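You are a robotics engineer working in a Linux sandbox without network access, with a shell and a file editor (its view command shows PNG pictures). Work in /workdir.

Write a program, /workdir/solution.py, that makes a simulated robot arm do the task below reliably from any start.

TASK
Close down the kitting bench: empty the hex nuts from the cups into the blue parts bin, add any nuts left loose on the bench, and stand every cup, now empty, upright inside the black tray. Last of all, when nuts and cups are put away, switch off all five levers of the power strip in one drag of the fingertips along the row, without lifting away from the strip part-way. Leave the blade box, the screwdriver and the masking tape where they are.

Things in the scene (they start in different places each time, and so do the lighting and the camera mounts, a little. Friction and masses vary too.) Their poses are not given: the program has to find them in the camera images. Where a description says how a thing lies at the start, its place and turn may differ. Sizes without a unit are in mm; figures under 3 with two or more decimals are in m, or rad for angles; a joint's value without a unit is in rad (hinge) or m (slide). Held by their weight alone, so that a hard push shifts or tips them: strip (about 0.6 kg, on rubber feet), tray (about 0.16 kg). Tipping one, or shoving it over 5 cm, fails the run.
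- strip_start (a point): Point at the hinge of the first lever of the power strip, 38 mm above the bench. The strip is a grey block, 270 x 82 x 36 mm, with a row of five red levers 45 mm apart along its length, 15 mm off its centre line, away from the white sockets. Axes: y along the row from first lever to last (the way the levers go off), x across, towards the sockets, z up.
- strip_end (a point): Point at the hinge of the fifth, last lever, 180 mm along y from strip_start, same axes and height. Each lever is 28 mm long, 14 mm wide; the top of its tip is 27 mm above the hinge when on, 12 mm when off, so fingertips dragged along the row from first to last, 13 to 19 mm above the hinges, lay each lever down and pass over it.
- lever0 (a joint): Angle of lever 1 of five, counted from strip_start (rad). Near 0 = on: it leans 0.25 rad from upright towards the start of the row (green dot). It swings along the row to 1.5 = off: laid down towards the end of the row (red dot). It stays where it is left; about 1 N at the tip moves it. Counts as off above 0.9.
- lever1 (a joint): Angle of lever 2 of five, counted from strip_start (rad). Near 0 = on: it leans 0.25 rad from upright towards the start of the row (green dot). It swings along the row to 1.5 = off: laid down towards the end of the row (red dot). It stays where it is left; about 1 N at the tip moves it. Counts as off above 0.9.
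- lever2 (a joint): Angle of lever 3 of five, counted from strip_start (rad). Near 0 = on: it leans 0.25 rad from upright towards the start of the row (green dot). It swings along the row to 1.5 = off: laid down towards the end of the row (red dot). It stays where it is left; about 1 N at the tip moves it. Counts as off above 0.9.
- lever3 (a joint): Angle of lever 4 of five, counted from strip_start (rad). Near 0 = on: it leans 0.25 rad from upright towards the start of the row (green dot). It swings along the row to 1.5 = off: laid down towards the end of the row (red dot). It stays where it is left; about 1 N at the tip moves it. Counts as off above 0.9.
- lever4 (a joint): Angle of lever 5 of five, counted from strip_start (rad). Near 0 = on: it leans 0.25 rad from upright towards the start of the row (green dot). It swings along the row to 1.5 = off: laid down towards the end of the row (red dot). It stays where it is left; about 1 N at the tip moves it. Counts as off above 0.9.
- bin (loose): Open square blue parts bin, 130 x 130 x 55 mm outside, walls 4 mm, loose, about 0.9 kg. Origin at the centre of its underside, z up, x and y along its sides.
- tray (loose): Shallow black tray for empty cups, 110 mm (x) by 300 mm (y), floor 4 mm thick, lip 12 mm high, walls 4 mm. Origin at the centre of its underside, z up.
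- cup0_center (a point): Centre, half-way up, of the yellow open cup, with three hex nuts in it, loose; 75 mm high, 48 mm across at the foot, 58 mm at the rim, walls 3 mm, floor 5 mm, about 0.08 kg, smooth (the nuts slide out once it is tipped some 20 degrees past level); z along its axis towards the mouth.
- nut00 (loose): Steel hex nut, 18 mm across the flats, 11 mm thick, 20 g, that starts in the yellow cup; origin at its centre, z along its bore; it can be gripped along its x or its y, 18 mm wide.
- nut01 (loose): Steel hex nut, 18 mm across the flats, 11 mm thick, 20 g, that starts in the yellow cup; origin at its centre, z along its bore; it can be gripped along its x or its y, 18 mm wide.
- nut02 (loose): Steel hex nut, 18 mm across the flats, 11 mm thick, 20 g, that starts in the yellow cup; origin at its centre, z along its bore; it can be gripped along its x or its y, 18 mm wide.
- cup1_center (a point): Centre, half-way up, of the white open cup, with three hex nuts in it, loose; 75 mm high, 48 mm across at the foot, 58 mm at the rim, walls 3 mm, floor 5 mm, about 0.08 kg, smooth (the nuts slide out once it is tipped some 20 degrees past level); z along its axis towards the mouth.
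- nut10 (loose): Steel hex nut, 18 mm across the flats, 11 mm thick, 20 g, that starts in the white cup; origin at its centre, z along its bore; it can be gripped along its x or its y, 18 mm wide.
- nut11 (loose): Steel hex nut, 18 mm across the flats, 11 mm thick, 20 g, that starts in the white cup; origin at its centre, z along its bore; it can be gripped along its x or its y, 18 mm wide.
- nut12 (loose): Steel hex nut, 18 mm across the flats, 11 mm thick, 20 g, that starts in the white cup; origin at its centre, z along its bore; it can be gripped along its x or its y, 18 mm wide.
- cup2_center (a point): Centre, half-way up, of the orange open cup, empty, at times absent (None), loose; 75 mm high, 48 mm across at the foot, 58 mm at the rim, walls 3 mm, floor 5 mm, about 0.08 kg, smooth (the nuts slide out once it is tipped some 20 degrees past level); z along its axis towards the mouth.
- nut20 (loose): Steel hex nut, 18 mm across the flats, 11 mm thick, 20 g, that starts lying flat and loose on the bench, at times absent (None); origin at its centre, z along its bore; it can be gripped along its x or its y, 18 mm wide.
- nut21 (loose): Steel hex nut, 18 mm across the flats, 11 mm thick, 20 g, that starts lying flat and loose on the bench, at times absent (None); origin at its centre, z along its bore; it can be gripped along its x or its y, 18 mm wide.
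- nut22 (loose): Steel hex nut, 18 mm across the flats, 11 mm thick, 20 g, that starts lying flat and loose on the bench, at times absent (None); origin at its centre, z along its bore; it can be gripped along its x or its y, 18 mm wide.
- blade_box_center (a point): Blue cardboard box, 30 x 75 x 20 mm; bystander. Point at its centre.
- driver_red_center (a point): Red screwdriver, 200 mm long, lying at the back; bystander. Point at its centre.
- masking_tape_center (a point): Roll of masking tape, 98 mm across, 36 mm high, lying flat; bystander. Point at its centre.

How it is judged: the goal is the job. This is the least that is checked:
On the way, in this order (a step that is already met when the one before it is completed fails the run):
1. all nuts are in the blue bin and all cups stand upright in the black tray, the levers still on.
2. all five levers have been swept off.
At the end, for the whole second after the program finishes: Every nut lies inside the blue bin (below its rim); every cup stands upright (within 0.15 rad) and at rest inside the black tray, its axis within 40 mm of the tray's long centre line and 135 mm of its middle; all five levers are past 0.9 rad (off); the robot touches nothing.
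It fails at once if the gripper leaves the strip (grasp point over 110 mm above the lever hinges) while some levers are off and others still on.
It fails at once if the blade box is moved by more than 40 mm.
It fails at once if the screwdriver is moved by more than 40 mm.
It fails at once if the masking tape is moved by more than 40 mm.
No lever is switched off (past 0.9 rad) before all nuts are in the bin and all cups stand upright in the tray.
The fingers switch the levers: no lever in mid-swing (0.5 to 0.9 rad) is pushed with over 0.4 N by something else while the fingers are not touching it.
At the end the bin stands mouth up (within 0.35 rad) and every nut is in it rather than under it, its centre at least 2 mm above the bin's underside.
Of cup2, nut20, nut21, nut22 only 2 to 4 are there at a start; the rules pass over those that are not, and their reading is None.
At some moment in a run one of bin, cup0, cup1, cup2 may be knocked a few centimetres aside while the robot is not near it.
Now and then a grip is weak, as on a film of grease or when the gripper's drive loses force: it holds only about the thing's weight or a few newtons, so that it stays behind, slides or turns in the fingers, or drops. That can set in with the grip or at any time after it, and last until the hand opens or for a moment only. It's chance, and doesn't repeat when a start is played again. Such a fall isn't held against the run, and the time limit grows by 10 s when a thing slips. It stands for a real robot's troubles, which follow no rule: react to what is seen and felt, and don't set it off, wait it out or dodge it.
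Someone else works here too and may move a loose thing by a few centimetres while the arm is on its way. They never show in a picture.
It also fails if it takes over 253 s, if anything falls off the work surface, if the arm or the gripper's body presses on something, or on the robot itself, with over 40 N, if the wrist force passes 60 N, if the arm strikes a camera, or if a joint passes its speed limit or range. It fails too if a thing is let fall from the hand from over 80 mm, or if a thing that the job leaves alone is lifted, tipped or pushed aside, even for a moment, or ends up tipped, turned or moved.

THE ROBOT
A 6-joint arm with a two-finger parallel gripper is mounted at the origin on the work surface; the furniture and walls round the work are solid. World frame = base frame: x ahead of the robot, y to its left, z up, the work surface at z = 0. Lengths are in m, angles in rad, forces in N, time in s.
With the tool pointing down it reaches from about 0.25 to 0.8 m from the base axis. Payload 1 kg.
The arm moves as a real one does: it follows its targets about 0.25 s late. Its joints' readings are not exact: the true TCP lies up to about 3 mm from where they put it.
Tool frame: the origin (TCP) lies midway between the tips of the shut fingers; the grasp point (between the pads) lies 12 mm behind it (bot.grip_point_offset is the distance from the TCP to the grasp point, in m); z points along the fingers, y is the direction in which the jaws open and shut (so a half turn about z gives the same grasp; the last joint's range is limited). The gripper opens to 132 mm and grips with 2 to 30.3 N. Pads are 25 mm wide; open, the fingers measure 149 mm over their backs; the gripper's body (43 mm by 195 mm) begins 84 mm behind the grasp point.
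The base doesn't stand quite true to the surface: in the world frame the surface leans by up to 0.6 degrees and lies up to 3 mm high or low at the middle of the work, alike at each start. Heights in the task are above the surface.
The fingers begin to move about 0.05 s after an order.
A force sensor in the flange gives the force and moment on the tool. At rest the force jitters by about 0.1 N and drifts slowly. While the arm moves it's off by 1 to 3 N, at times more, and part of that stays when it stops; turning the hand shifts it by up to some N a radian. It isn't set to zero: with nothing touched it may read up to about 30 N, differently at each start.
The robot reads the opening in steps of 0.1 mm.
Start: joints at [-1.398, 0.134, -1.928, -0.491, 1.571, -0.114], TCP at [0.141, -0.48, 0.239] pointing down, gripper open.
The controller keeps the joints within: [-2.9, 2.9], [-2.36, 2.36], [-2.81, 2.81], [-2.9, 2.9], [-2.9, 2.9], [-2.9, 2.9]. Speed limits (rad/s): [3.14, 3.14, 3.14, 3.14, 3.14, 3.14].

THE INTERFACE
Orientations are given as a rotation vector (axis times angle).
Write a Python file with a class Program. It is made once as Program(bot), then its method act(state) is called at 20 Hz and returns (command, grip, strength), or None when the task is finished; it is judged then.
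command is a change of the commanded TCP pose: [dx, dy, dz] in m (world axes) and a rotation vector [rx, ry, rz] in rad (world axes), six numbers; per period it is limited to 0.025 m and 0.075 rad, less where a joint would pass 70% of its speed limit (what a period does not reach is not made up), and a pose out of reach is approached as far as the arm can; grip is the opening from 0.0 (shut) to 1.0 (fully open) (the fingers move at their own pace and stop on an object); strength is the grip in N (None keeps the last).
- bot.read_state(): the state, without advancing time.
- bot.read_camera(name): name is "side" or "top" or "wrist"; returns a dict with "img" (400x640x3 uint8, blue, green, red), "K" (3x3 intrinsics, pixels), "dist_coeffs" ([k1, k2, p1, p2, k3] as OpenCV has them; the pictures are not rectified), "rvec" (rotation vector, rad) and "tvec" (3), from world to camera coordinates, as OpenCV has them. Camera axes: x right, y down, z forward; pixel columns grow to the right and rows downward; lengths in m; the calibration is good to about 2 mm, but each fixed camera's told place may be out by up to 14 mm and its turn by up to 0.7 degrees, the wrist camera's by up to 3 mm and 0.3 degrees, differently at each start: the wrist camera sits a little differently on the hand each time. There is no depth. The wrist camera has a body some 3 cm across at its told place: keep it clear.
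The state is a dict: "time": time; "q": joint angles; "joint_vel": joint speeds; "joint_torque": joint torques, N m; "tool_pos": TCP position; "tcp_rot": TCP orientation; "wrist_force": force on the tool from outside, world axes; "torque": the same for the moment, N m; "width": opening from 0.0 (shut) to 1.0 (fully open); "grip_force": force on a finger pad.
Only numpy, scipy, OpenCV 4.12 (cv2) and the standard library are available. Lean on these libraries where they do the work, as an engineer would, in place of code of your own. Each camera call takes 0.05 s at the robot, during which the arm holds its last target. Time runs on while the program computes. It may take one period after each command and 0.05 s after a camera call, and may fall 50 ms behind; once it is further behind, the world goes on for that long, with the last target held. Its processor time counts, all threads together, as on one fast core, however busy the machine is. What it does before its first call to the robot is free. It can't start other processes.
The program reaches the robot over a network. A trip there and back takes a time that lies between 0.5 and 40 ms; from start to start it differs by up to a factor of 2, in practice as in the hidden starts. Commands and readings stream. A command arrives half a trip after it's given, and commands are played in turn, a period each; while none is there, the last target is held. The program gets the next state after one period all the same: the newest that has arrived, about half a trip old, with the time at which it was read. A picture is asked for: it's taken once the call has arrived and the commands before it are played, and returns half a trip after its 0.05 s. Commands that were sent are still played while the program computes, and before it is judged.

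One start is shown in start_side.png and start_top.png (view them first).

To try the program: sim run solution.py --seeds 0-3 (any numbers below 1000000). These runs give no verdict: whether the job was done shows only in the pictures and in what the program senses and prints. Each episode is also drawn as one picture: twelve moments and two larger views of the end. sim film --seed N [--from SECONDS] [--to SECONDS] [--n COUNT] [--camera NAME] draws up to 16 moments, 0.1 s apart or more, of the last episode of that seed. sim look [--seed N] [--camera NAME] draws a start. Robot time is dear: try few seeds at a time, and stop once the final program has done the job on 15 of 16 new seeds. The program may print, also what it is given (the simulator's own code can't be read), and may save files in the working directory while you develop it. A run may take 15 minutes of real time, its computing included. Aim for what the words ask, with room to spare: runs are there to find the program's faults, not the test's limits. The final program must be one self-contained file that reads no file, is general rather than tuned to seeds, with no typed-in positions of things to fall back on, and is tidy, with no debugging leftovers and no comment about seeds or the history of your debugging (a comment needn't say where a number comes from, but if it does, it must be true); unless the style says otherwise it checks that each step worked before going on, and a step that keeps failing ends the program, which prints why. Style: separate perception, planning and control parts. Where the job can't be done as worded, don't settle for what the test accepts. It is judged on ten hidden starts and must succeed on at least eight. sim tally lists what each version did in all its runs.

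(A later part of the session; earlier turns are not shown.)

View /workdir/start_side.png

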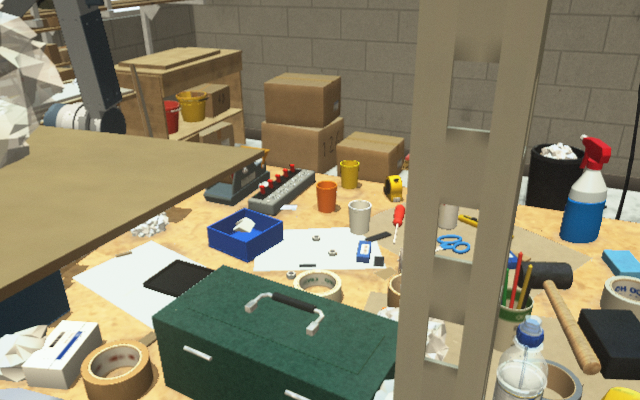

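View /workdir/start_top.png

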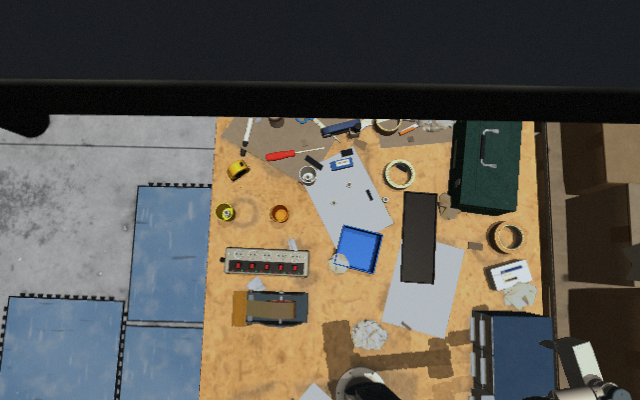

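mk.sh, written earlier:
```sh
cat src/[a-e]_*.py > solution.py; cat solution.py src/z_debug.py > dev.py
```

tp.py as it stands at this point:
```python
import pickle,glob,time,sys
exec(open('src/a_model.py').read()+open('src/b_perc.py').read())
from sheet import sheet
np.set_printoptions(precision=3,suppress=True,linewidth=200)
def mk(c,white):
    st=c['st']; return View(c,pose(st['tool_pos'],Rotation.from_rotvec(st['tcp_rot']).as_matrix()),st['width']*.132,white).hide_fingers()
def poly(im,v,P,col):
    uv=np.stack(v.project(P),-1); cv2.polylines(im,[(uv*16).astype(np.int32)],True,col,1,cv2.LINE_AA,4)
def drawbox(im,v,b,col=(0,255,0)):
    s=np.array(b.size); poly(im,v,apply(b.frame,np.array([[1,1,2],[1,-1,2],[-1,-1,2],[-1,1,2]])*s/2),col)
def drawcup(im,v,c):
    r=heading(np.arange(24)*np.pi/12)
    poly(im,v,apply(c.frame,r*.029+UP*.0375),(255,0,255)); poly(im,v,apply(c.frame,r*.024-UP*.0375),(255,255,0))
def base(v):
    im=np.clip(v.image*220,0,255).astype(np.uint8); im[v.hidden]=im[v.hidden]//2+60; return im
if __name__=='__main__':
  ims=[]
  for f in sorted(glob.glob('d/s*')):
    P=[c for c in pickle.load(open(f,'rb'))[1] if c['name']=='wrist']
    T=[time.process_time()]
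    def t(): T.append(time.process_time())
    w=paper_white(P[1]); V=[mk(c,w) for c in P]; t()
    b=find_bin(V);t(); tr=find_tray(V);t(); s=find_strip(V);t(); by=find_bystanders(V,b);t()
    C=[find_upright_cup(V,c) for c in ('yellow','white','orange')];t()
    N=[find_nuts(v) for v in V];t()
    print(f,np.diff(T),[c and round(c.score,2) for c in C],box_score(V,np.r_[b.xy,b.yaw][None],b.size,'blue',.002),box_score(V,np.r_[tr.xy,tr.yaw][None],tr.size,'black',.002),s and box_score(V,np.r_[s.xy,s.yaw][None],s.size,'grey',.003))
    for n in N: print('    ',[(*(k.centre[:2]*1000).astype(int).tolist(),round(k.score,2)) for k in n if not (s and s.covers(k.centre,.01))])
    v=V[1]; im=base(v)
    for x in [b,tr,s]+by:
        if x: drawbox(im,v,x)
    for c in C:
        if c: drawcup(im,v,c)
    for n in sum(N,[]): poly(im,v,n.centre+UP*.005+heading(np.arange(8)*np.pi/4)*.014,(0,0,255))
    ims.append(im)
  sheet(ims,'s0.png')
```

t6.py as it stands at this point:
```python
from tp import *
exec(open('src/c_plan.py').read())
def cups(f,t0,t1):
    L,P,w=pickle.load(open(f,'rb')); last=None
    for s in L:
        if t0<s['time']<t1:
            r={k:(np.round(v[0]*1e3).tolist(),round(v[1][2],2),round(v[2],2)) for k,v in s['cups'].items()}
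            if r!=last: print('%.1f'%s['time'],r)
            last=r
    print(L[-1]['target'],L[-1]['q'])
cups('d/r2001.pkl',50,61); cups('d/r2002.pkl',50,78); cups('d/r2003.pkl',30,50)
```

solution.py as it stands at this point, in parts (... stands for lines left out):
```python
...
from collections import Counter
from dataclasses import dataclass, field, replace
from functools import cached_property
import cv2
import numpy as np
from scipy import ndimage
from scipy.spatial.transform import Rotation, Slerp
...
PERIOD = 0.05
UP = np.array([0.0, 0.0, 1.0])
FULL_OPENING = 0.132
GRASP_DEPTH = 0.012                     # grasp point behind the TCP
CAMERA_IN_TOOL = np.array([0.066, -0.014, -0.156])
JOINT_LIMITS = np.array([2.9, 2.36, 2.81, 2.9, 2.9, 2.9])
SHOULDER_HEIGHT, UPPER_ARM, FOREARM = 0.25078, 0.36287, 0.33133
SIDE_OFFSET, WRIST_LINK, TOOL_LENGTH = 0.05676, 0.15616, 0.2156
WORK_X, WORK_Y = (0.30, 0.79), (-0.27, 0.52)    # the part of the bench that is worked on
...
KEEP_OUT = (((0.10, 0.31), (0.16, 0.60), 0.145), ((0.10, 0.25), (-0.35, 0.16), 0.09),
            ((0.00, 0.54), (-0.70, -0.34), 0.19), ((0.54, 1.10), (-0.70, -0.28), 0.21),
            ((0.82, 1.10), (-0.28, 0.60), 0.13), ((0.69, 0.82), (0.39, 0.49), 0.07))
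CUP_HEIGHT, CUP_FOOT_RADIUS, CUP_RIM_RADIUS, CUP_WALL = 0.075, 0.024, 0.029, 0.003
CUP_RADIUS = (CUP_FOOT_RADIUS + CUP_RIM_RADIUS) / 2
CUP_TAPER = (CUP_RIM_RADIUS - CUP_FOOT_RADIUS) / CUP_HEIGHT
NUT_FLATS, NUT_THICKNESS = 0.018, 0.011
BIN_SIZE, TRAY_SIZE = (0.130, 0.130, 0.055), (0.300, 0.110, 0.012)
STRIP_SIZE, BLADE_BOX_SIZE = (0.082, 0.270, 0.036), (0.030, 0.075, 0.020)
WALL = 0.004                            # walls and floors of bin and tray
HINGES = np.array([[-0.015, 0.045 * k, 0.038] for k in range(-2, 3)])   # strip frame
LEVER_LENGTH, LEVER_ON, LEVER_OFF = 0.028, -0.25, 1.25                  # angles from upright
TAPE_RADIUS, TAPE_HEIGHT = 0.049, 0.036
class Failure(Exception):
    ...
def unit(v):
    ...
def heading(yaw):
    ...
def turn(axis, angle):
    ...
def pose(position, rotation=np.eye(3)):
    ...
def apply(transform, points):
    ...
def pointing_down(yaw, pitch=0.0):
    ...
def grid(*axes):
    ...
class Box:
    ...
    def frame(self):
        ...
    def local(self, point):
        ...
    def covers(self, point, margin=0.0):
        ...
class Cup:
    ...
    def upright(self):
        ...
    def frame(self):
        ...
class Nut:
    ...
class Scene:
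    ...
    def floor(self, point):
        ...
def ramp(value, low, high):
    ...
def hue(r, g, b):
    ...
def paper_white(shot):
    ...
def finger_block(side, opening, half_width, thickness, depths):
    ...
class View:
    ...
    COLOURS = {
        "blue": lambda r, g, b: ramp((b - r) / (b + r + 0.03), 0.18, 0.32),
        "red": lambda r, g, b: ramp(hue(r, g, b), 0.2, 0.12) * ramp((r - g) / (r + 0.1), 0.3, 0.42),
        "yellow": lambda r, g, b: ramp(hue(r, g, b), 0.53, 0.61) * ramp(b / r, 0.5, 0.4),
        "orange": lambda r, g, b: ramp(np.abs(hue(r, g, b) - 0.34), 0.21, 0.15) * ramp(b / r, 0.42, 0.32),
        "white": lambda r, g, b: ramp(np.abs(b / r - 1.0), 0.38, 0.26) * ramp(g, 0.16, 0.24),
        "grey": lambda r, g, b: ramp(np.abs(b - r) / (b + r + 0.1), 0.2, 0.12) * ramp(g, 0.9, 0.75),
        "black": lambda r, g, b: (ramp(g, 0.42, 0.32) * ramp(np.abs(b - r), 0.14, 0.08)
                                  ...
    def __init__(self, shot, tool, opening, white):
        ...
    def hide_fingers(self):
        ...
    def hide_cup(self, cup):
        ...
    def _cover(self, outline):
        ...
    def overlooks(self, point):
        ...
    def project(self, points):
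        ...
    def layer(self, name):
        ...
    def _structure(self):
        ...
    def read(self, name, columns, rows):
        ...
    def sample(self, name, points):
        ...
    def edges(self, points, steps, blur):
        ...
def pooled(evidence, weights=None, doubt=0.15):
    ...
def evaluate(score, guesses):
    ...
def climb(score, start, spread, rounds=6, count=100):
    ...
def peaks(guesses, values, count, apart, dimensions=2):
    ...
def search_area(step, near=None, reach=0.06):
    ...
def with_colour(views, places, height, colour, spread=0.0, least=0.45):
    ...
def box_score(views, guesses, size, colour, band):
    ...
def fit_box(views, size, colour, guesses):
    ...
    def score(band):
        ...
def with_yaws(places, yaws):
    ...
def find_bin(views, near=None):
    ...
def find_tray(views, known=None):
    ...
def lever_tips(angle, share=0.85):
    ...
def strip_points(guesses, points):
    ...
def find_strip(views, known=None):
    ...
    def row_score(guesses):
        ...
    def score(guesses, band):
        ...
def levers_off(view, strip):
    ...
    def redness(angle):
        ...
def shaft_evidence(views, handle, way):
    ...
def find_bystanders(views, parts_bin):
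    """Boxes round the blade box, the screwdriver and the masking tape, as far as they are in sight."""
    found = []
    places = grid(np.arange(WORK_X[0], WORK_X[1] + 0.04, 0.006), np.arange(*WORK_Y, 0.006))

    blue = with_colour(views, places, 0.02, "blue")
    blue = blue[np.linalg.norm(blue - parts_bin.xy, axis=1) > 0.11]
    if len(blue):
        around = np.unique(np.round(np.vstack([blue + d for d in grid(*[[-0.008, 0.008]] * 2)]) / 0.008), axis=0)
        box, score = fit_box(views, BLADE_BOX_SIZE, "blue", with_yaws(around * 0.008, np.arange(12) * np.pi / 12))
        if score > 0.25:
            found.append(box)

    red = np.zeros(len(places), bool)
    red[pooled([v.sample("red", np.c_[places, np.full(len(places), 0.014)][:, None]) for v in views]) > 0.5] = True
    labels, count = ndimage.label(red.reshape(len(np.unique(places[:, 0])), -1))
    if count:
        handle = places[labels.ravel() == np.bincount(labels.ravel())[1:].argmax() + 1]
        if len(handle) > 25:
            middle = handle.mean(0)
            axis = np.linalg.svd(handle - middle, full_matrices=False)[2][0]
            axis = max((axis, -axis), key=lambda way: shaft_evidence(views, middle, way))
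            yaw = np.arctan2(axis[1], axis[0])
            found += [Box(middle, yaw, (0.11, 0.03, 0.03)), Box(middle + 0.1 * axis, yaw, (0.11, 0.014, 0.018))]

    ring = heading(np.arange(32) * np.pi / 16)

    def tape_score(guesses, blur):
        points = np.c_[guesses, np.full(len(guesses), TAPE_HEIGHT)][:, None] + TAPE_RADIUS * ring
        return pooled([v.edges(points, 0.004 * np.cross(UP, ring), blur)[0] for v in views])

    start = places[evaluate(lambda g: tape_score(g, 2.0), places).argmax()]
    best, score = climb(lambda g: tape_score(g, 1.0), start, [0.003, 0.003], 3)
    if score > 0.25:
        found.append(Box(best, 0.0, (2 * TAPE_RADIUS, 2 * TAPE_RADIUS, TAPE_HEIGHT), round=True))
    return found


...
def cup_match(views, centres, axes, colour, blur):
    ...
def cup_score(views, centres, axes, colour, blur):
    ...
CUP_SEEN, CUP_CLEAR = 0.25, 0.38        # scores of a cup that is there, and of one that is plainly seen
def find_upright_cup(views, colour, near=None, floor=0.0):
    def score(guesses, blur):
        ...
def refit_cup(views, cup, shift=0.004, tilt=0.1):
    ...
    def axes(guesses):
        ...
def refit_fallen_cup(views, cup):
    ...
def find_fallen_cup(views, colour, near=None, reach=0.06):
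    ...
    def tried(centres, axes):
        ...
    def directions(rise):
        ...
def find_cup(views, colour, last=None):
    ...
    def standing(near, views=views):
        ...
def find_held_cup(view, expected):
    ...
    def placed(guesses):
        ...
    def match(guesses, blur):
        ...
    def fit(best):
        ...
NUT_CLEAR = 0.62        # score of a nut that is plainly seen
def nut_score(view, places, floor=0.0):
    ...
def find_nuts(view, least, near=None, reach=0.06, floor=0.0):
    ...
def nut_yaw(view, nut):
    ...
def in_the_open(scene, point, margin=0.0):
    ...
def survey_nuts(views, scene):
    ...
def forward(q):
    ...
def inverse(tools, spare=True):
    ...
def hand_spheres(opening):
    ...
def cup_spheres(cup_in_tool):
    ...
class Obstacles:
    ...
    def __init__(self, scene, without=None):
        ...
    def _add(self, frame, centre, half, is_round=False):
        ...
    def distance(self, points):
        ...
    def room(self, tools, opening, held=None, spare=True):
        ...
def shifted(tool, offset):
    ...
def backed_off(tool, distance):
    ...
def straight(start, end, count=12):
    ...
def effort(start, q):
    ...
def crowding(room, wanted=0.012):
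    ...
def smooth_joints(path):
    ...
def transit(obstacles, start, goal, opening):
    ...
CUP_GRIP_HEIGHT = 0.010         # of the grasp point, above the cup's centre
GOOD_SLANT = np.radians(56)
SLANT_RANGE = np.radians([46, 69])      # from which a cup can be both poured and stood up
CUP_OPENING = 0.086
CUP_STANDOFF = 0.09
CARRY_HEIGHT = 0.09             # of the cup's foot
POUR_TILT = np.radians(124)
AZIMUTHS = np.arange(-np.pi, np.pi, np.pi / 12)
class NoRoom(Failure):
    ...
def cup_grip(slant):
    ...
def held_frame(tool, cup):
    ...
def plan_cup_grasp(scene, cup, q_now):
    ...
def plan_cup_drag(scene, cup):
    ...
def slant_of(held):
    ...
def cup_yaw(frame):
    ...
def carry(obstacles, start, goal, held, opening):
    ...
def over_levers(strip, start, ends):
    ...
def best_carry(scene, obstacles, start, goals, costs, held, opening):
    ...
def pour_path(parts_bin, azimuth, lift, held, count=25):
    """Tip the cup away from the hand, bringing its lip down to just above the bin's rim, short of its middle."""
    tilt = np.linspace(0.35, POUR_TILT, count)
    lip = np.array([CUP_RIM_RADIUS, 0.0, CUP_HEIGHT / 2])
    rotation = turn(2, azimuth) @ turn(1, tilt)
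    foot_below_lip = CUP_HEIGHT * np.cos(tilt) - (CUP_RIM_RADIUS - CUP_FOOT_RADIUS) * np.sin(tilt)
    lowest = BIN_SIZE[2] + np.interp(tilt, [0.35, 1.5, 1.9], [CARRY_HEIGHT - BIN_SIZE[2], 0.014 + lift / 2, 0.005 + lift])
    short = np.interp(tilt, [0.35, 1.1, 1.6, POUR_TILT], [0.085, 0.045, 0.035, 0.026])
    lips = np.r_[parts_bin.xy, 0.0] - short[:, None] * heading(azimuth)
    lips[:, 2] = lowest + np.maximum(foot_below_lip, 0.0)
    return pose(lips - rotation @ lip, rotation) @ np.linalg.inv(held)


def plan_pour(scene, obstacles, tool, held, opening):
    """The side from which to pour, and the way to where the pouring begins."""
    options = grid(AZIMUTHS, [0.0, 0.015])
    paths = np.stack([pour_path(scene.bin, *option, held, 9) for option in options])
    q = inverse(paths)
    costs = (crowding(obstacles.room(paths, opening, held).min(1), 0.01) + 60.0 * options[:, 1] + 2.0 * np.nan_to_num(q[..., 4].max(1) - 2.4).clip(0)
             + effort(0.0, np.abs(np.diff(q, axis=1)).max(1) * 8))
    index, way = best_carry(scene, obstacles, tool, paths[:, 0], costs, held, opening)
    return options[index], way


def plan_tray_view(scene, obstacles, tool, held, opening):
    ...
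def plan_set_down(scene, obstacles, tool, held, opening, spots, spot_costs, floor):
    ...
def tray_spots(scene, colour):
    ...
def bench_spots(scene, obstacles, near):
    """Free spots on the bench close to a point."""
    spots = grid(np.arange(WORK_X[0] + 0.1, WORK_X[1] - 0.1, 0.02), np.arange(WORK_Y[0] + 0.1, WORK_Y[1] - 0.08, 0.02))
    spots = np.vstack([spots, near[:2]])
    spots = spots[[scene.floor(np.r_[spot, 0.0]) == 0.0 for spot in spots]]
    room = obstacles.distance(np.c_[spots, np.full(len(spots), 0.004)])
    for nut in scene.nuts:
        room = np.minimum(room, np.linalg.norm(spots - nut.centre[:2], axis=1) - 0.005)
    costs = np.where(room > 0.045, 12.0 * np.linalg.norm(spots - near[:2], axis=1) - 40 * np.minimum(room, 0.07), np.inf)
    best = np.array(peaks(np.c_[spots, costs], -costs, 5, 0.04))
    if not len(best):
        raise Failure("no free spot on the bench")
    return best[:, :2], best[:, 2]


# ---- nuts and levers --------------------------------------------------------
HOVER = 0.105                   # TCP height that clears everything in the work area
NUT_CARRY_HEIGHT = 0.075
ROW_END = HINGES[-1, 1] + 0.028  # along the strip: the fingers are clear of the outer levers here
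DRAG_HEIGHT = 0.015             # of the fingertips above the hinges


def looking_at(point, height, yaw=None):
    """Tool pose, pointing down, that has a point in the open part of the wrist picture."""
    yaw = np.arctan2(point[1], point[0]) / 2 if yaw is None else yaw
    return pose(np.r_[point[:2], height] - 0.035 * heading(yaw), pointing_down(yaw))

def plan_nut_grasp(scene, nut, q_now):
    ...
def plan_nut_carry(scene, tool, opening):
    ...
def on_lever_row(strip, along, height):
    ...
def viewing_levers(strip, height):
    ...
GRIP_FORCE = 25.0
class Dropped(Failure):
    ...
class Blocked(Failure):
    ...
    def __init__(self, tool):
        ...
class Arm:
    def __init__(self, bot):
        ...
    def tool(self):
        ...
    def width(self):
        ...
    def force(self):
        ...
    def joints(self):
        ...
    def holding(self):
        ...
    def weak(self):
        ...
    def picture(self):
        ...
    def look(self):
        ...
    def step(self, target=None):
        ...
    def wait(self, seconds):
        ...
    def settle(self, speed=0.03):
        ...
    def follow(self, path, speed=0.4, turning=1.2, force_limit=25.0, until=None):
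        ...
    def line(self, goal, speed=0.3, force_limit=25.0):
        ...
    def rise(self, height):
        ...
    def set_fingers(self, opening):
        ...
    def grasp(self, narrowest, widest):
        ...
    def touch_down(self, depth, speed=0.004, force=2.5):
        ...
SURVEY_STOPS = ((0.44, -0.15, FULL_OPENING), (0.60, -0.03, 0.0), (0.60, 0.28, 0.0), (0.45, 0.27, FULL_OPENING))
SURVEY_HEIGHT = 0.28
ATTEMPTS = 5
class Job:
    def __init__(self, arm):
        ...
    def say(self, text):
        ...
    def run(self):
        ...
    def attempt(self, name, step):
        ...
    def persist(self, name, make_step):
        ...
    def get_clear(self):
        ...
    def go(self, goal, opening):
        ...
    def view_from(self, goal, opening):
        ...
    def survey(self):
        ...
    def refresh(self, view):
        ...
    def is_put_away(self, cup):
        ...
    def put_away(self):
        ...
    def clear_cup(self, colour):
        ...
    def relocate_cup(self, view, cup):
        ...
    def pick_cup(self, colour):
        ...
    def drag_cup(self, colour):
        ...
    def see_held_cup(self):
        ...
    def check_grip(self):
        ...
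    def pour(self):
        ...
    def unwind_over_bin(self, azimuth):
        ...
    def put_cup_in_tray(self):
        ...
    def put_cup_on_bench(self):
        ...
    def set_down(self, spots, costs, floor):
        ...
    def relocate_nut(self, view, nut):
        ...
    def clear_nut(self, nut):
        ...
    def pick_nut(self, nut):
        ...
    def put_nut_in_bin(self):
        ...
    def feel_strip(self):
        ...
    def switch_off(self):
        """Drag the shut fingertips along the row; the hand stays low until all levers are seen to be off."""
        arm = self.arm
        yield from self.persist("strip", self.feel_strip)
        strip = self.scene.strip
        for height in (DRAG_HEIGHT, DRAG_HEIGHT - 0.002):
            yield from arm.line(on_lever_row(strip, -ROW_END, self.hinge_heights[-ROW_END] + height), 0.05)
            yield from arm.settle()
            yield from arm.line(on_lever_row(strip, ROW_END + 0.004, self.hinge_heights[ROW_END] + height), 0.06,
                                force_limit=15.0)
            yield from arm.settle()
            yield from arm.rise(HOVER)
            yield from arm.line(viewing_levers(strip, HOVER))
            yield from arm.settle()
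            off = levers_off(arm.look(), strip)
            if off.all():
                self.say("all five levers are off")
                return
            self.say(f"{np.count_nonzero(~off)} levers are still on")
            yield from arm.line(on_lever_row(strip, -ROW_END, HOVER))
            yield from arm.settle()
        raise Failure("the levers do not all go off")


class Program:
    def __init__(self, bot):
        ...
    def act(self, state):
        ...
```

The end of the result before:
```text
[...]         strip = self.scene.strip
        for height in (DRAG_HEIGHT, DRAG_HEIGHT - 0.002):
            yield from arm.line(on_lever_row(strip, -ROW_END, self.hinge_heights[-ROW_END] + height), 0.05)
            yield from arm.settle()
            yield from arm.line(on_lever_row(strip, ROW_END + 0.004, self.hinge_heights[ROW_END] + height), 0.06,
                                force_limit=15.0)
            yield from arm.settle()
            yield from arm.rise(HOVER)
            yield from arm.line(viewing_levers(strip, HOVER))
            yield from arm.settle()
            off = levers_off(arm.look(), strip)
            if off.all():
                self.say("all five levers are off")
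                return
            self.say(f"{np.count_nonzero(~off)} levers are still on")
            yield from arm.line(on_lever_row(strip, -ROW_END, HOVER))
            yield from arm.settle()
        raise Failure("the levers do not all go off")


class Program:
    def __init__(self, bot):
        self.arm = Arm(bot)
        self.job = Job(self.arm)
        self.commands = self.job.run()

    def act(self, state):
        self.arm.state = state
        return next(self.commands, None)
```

```bash
cd /workdir && cat ed.py && cat > /tmp/e1.py <<'EOF'
import re
def sub(f,a,b):
    s=open(f).read(); assert s.count(a)==1,(f,a,s.count(a)); open(f,'w').write(s.replace(a,b))
sub('src/b_perc.py','''    red = np.zeros(len(places), bool)
    red[pooled([v.sample("red", np.c_[places, np.full(len(places), 0.014)][:, None]) for v in views]) > 0.5] = True
''','''    red = pooled([v.sample("red", np.c_[places, np.full(len(places), 0.014)][:, None]) for v in views]) > 0.5
''')
sub('src/c_plan.py','''    costs = (crowding(obstacles.room(paths, opening, held).min(1), 0.01) + 60.0 * options[:, 1] + 2.0 * np.nan_to_num(q[..., 4].max(1) - 2.4).clip(0)
             + effort(0.0, np.abs(np.diff(q, axis=1)).max(1) * 8))''','''    costs = (crowding(obstacles.room(paths, opening, held).min(1), 0.01) + 60.0 * options[:, 1]
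             + 2.0 * np.nan_to_num(q[..., 4].max(1) - 2.4).clip(0)
             + effort(0.0, np.abs(np.diff(q, axis=1)).max(1) * 8))''')
sub('src/c_plan.py','''    lowest = BIN_SIZE[2] + np.interp(tilt, [0.35, 1.5, 1.9], [CARRY_HEIGHT - BIN_SIZE[2], 0.014 + lift / 2, 0.005 + lift])
''','''    above_rim = [CARRY_HEIGHT - BIN_SIZE[2], 0.014 + lift / 2, 0.005 + lift]
    lowest = BIN_SIZE[2] + np.interp(tilt, [0.35, 1.5, 1.9], above_rim)
''')
sub('src/c_plan.py','''    costs = np.where(room > 0.045, 12.0 * np.linalg.norm(spots - near[:2], axis=1) - 40 * np.minimum(room, 0.07), np.inf)
''','''    away = np.linalg.norm(spots - near[:2], axis=1)
    costs = np.where(room > 0.045, 12.0 * away - 40.0 * np.minimum(room, 0.07), np.inf)
''')
sub('src/c_plan.py','''HOVER = 0.105                   # TCP height that clears everything in the work area
NUT_CARRY_HEIGHT = 0.075
ROW_END = HINGES[-1, 1] + 0.028  # along the strip: the fingers are clear of the outer levers here
DRAG_HEIGHT = 0.015             # of the fingertips above the hinges
''','''HOVER = 0.105                       # TCP height that clears everything in the work area
NUT_CARRY_HEIGHT = 0.075
ROW_END = HINGES[-1, 1] + 0.028     # along the strip: the fingers are clear of the outer levers here
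DRAG_HEIGHT = 0.015                 # of the fingertips above the hinges
''')
sub('src/e_job.py','''        """Drag the shut fingertips along the row; the hand stays low until all levers are seen to be off."""''','''        """Drag the shut fingertips along the row and check the levers; one more drag is made if any stay on."""''')
sub('src/e_job.py','''self.say(f"{np.count_nonzero(~off)} levers are still on")''','''self.say(f"one drag was not enough: {np.count_nonzero(~off)} levers are still on")''')
EOF
python3 /tmp/e1.py && sh mk.sh && awk 'length>120{print FILENAME": "FNR": "length}' solution.py; python3 -m pyflakes solution.py 2>&1 | head; python3 - <<'EOF'
import ast,re
s=open('/workdir/solution.py').read()
t=ast.parse(s)
names=set()
for n in ast.walk(t):
    if isinstance(n,(ast.FunctionDef,ast.ClassDef)): names.add(n.name)
    if isinstance(n,ast.Name) and isinstance(n.ctx,ast.Store): names.add(n.id)
    if isinstance(n,ast.Attribute) and isinstance(n.ctx,ast.Store): names.add(n.attr)
    if isinstance(n,ast.alias): names.add(n.asname or n.name)
print([n for n in names if len(re.findall(r'\b'+n+r'\b',s))<2])
for f in ast.walk(t):
    if isinstance(f,ast.FunctionDef):
        st={n.id for n in ast.walk(f) if isinstance(n,ast.Name) and isinstance(n.ctx,ast.Store)}|{a.arg for a in f.args.args}
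        ld={n.id for n in ast.walk(f) if isinstance(n,ast.Name) and isinstance(n.ctx,ast.Load)}
        u=st-ld-{'_','self'}
        if u: print(f.name,u)
EOF
grep -n -i "seed\|debug\|open(" solution.py
```

```text
def sub(s,a,b):
    assert a in s,a
    return s.replace(a,b)
def between(s,a,b,new):
    i=s.index(a); j=s.index(b,i) if b else len(s); return s[:i]+new+s[j:]
['Program', 'act']
659:def in_the_open(scene, point, margin=0.0):
673:        if ((nut.score > 0.6 or nut.score > 0.4 and support >= 2) and in_the_open(scene, nut.centre, 0.003)
1590:                 if in_the_open(scene, seen.centre)
```

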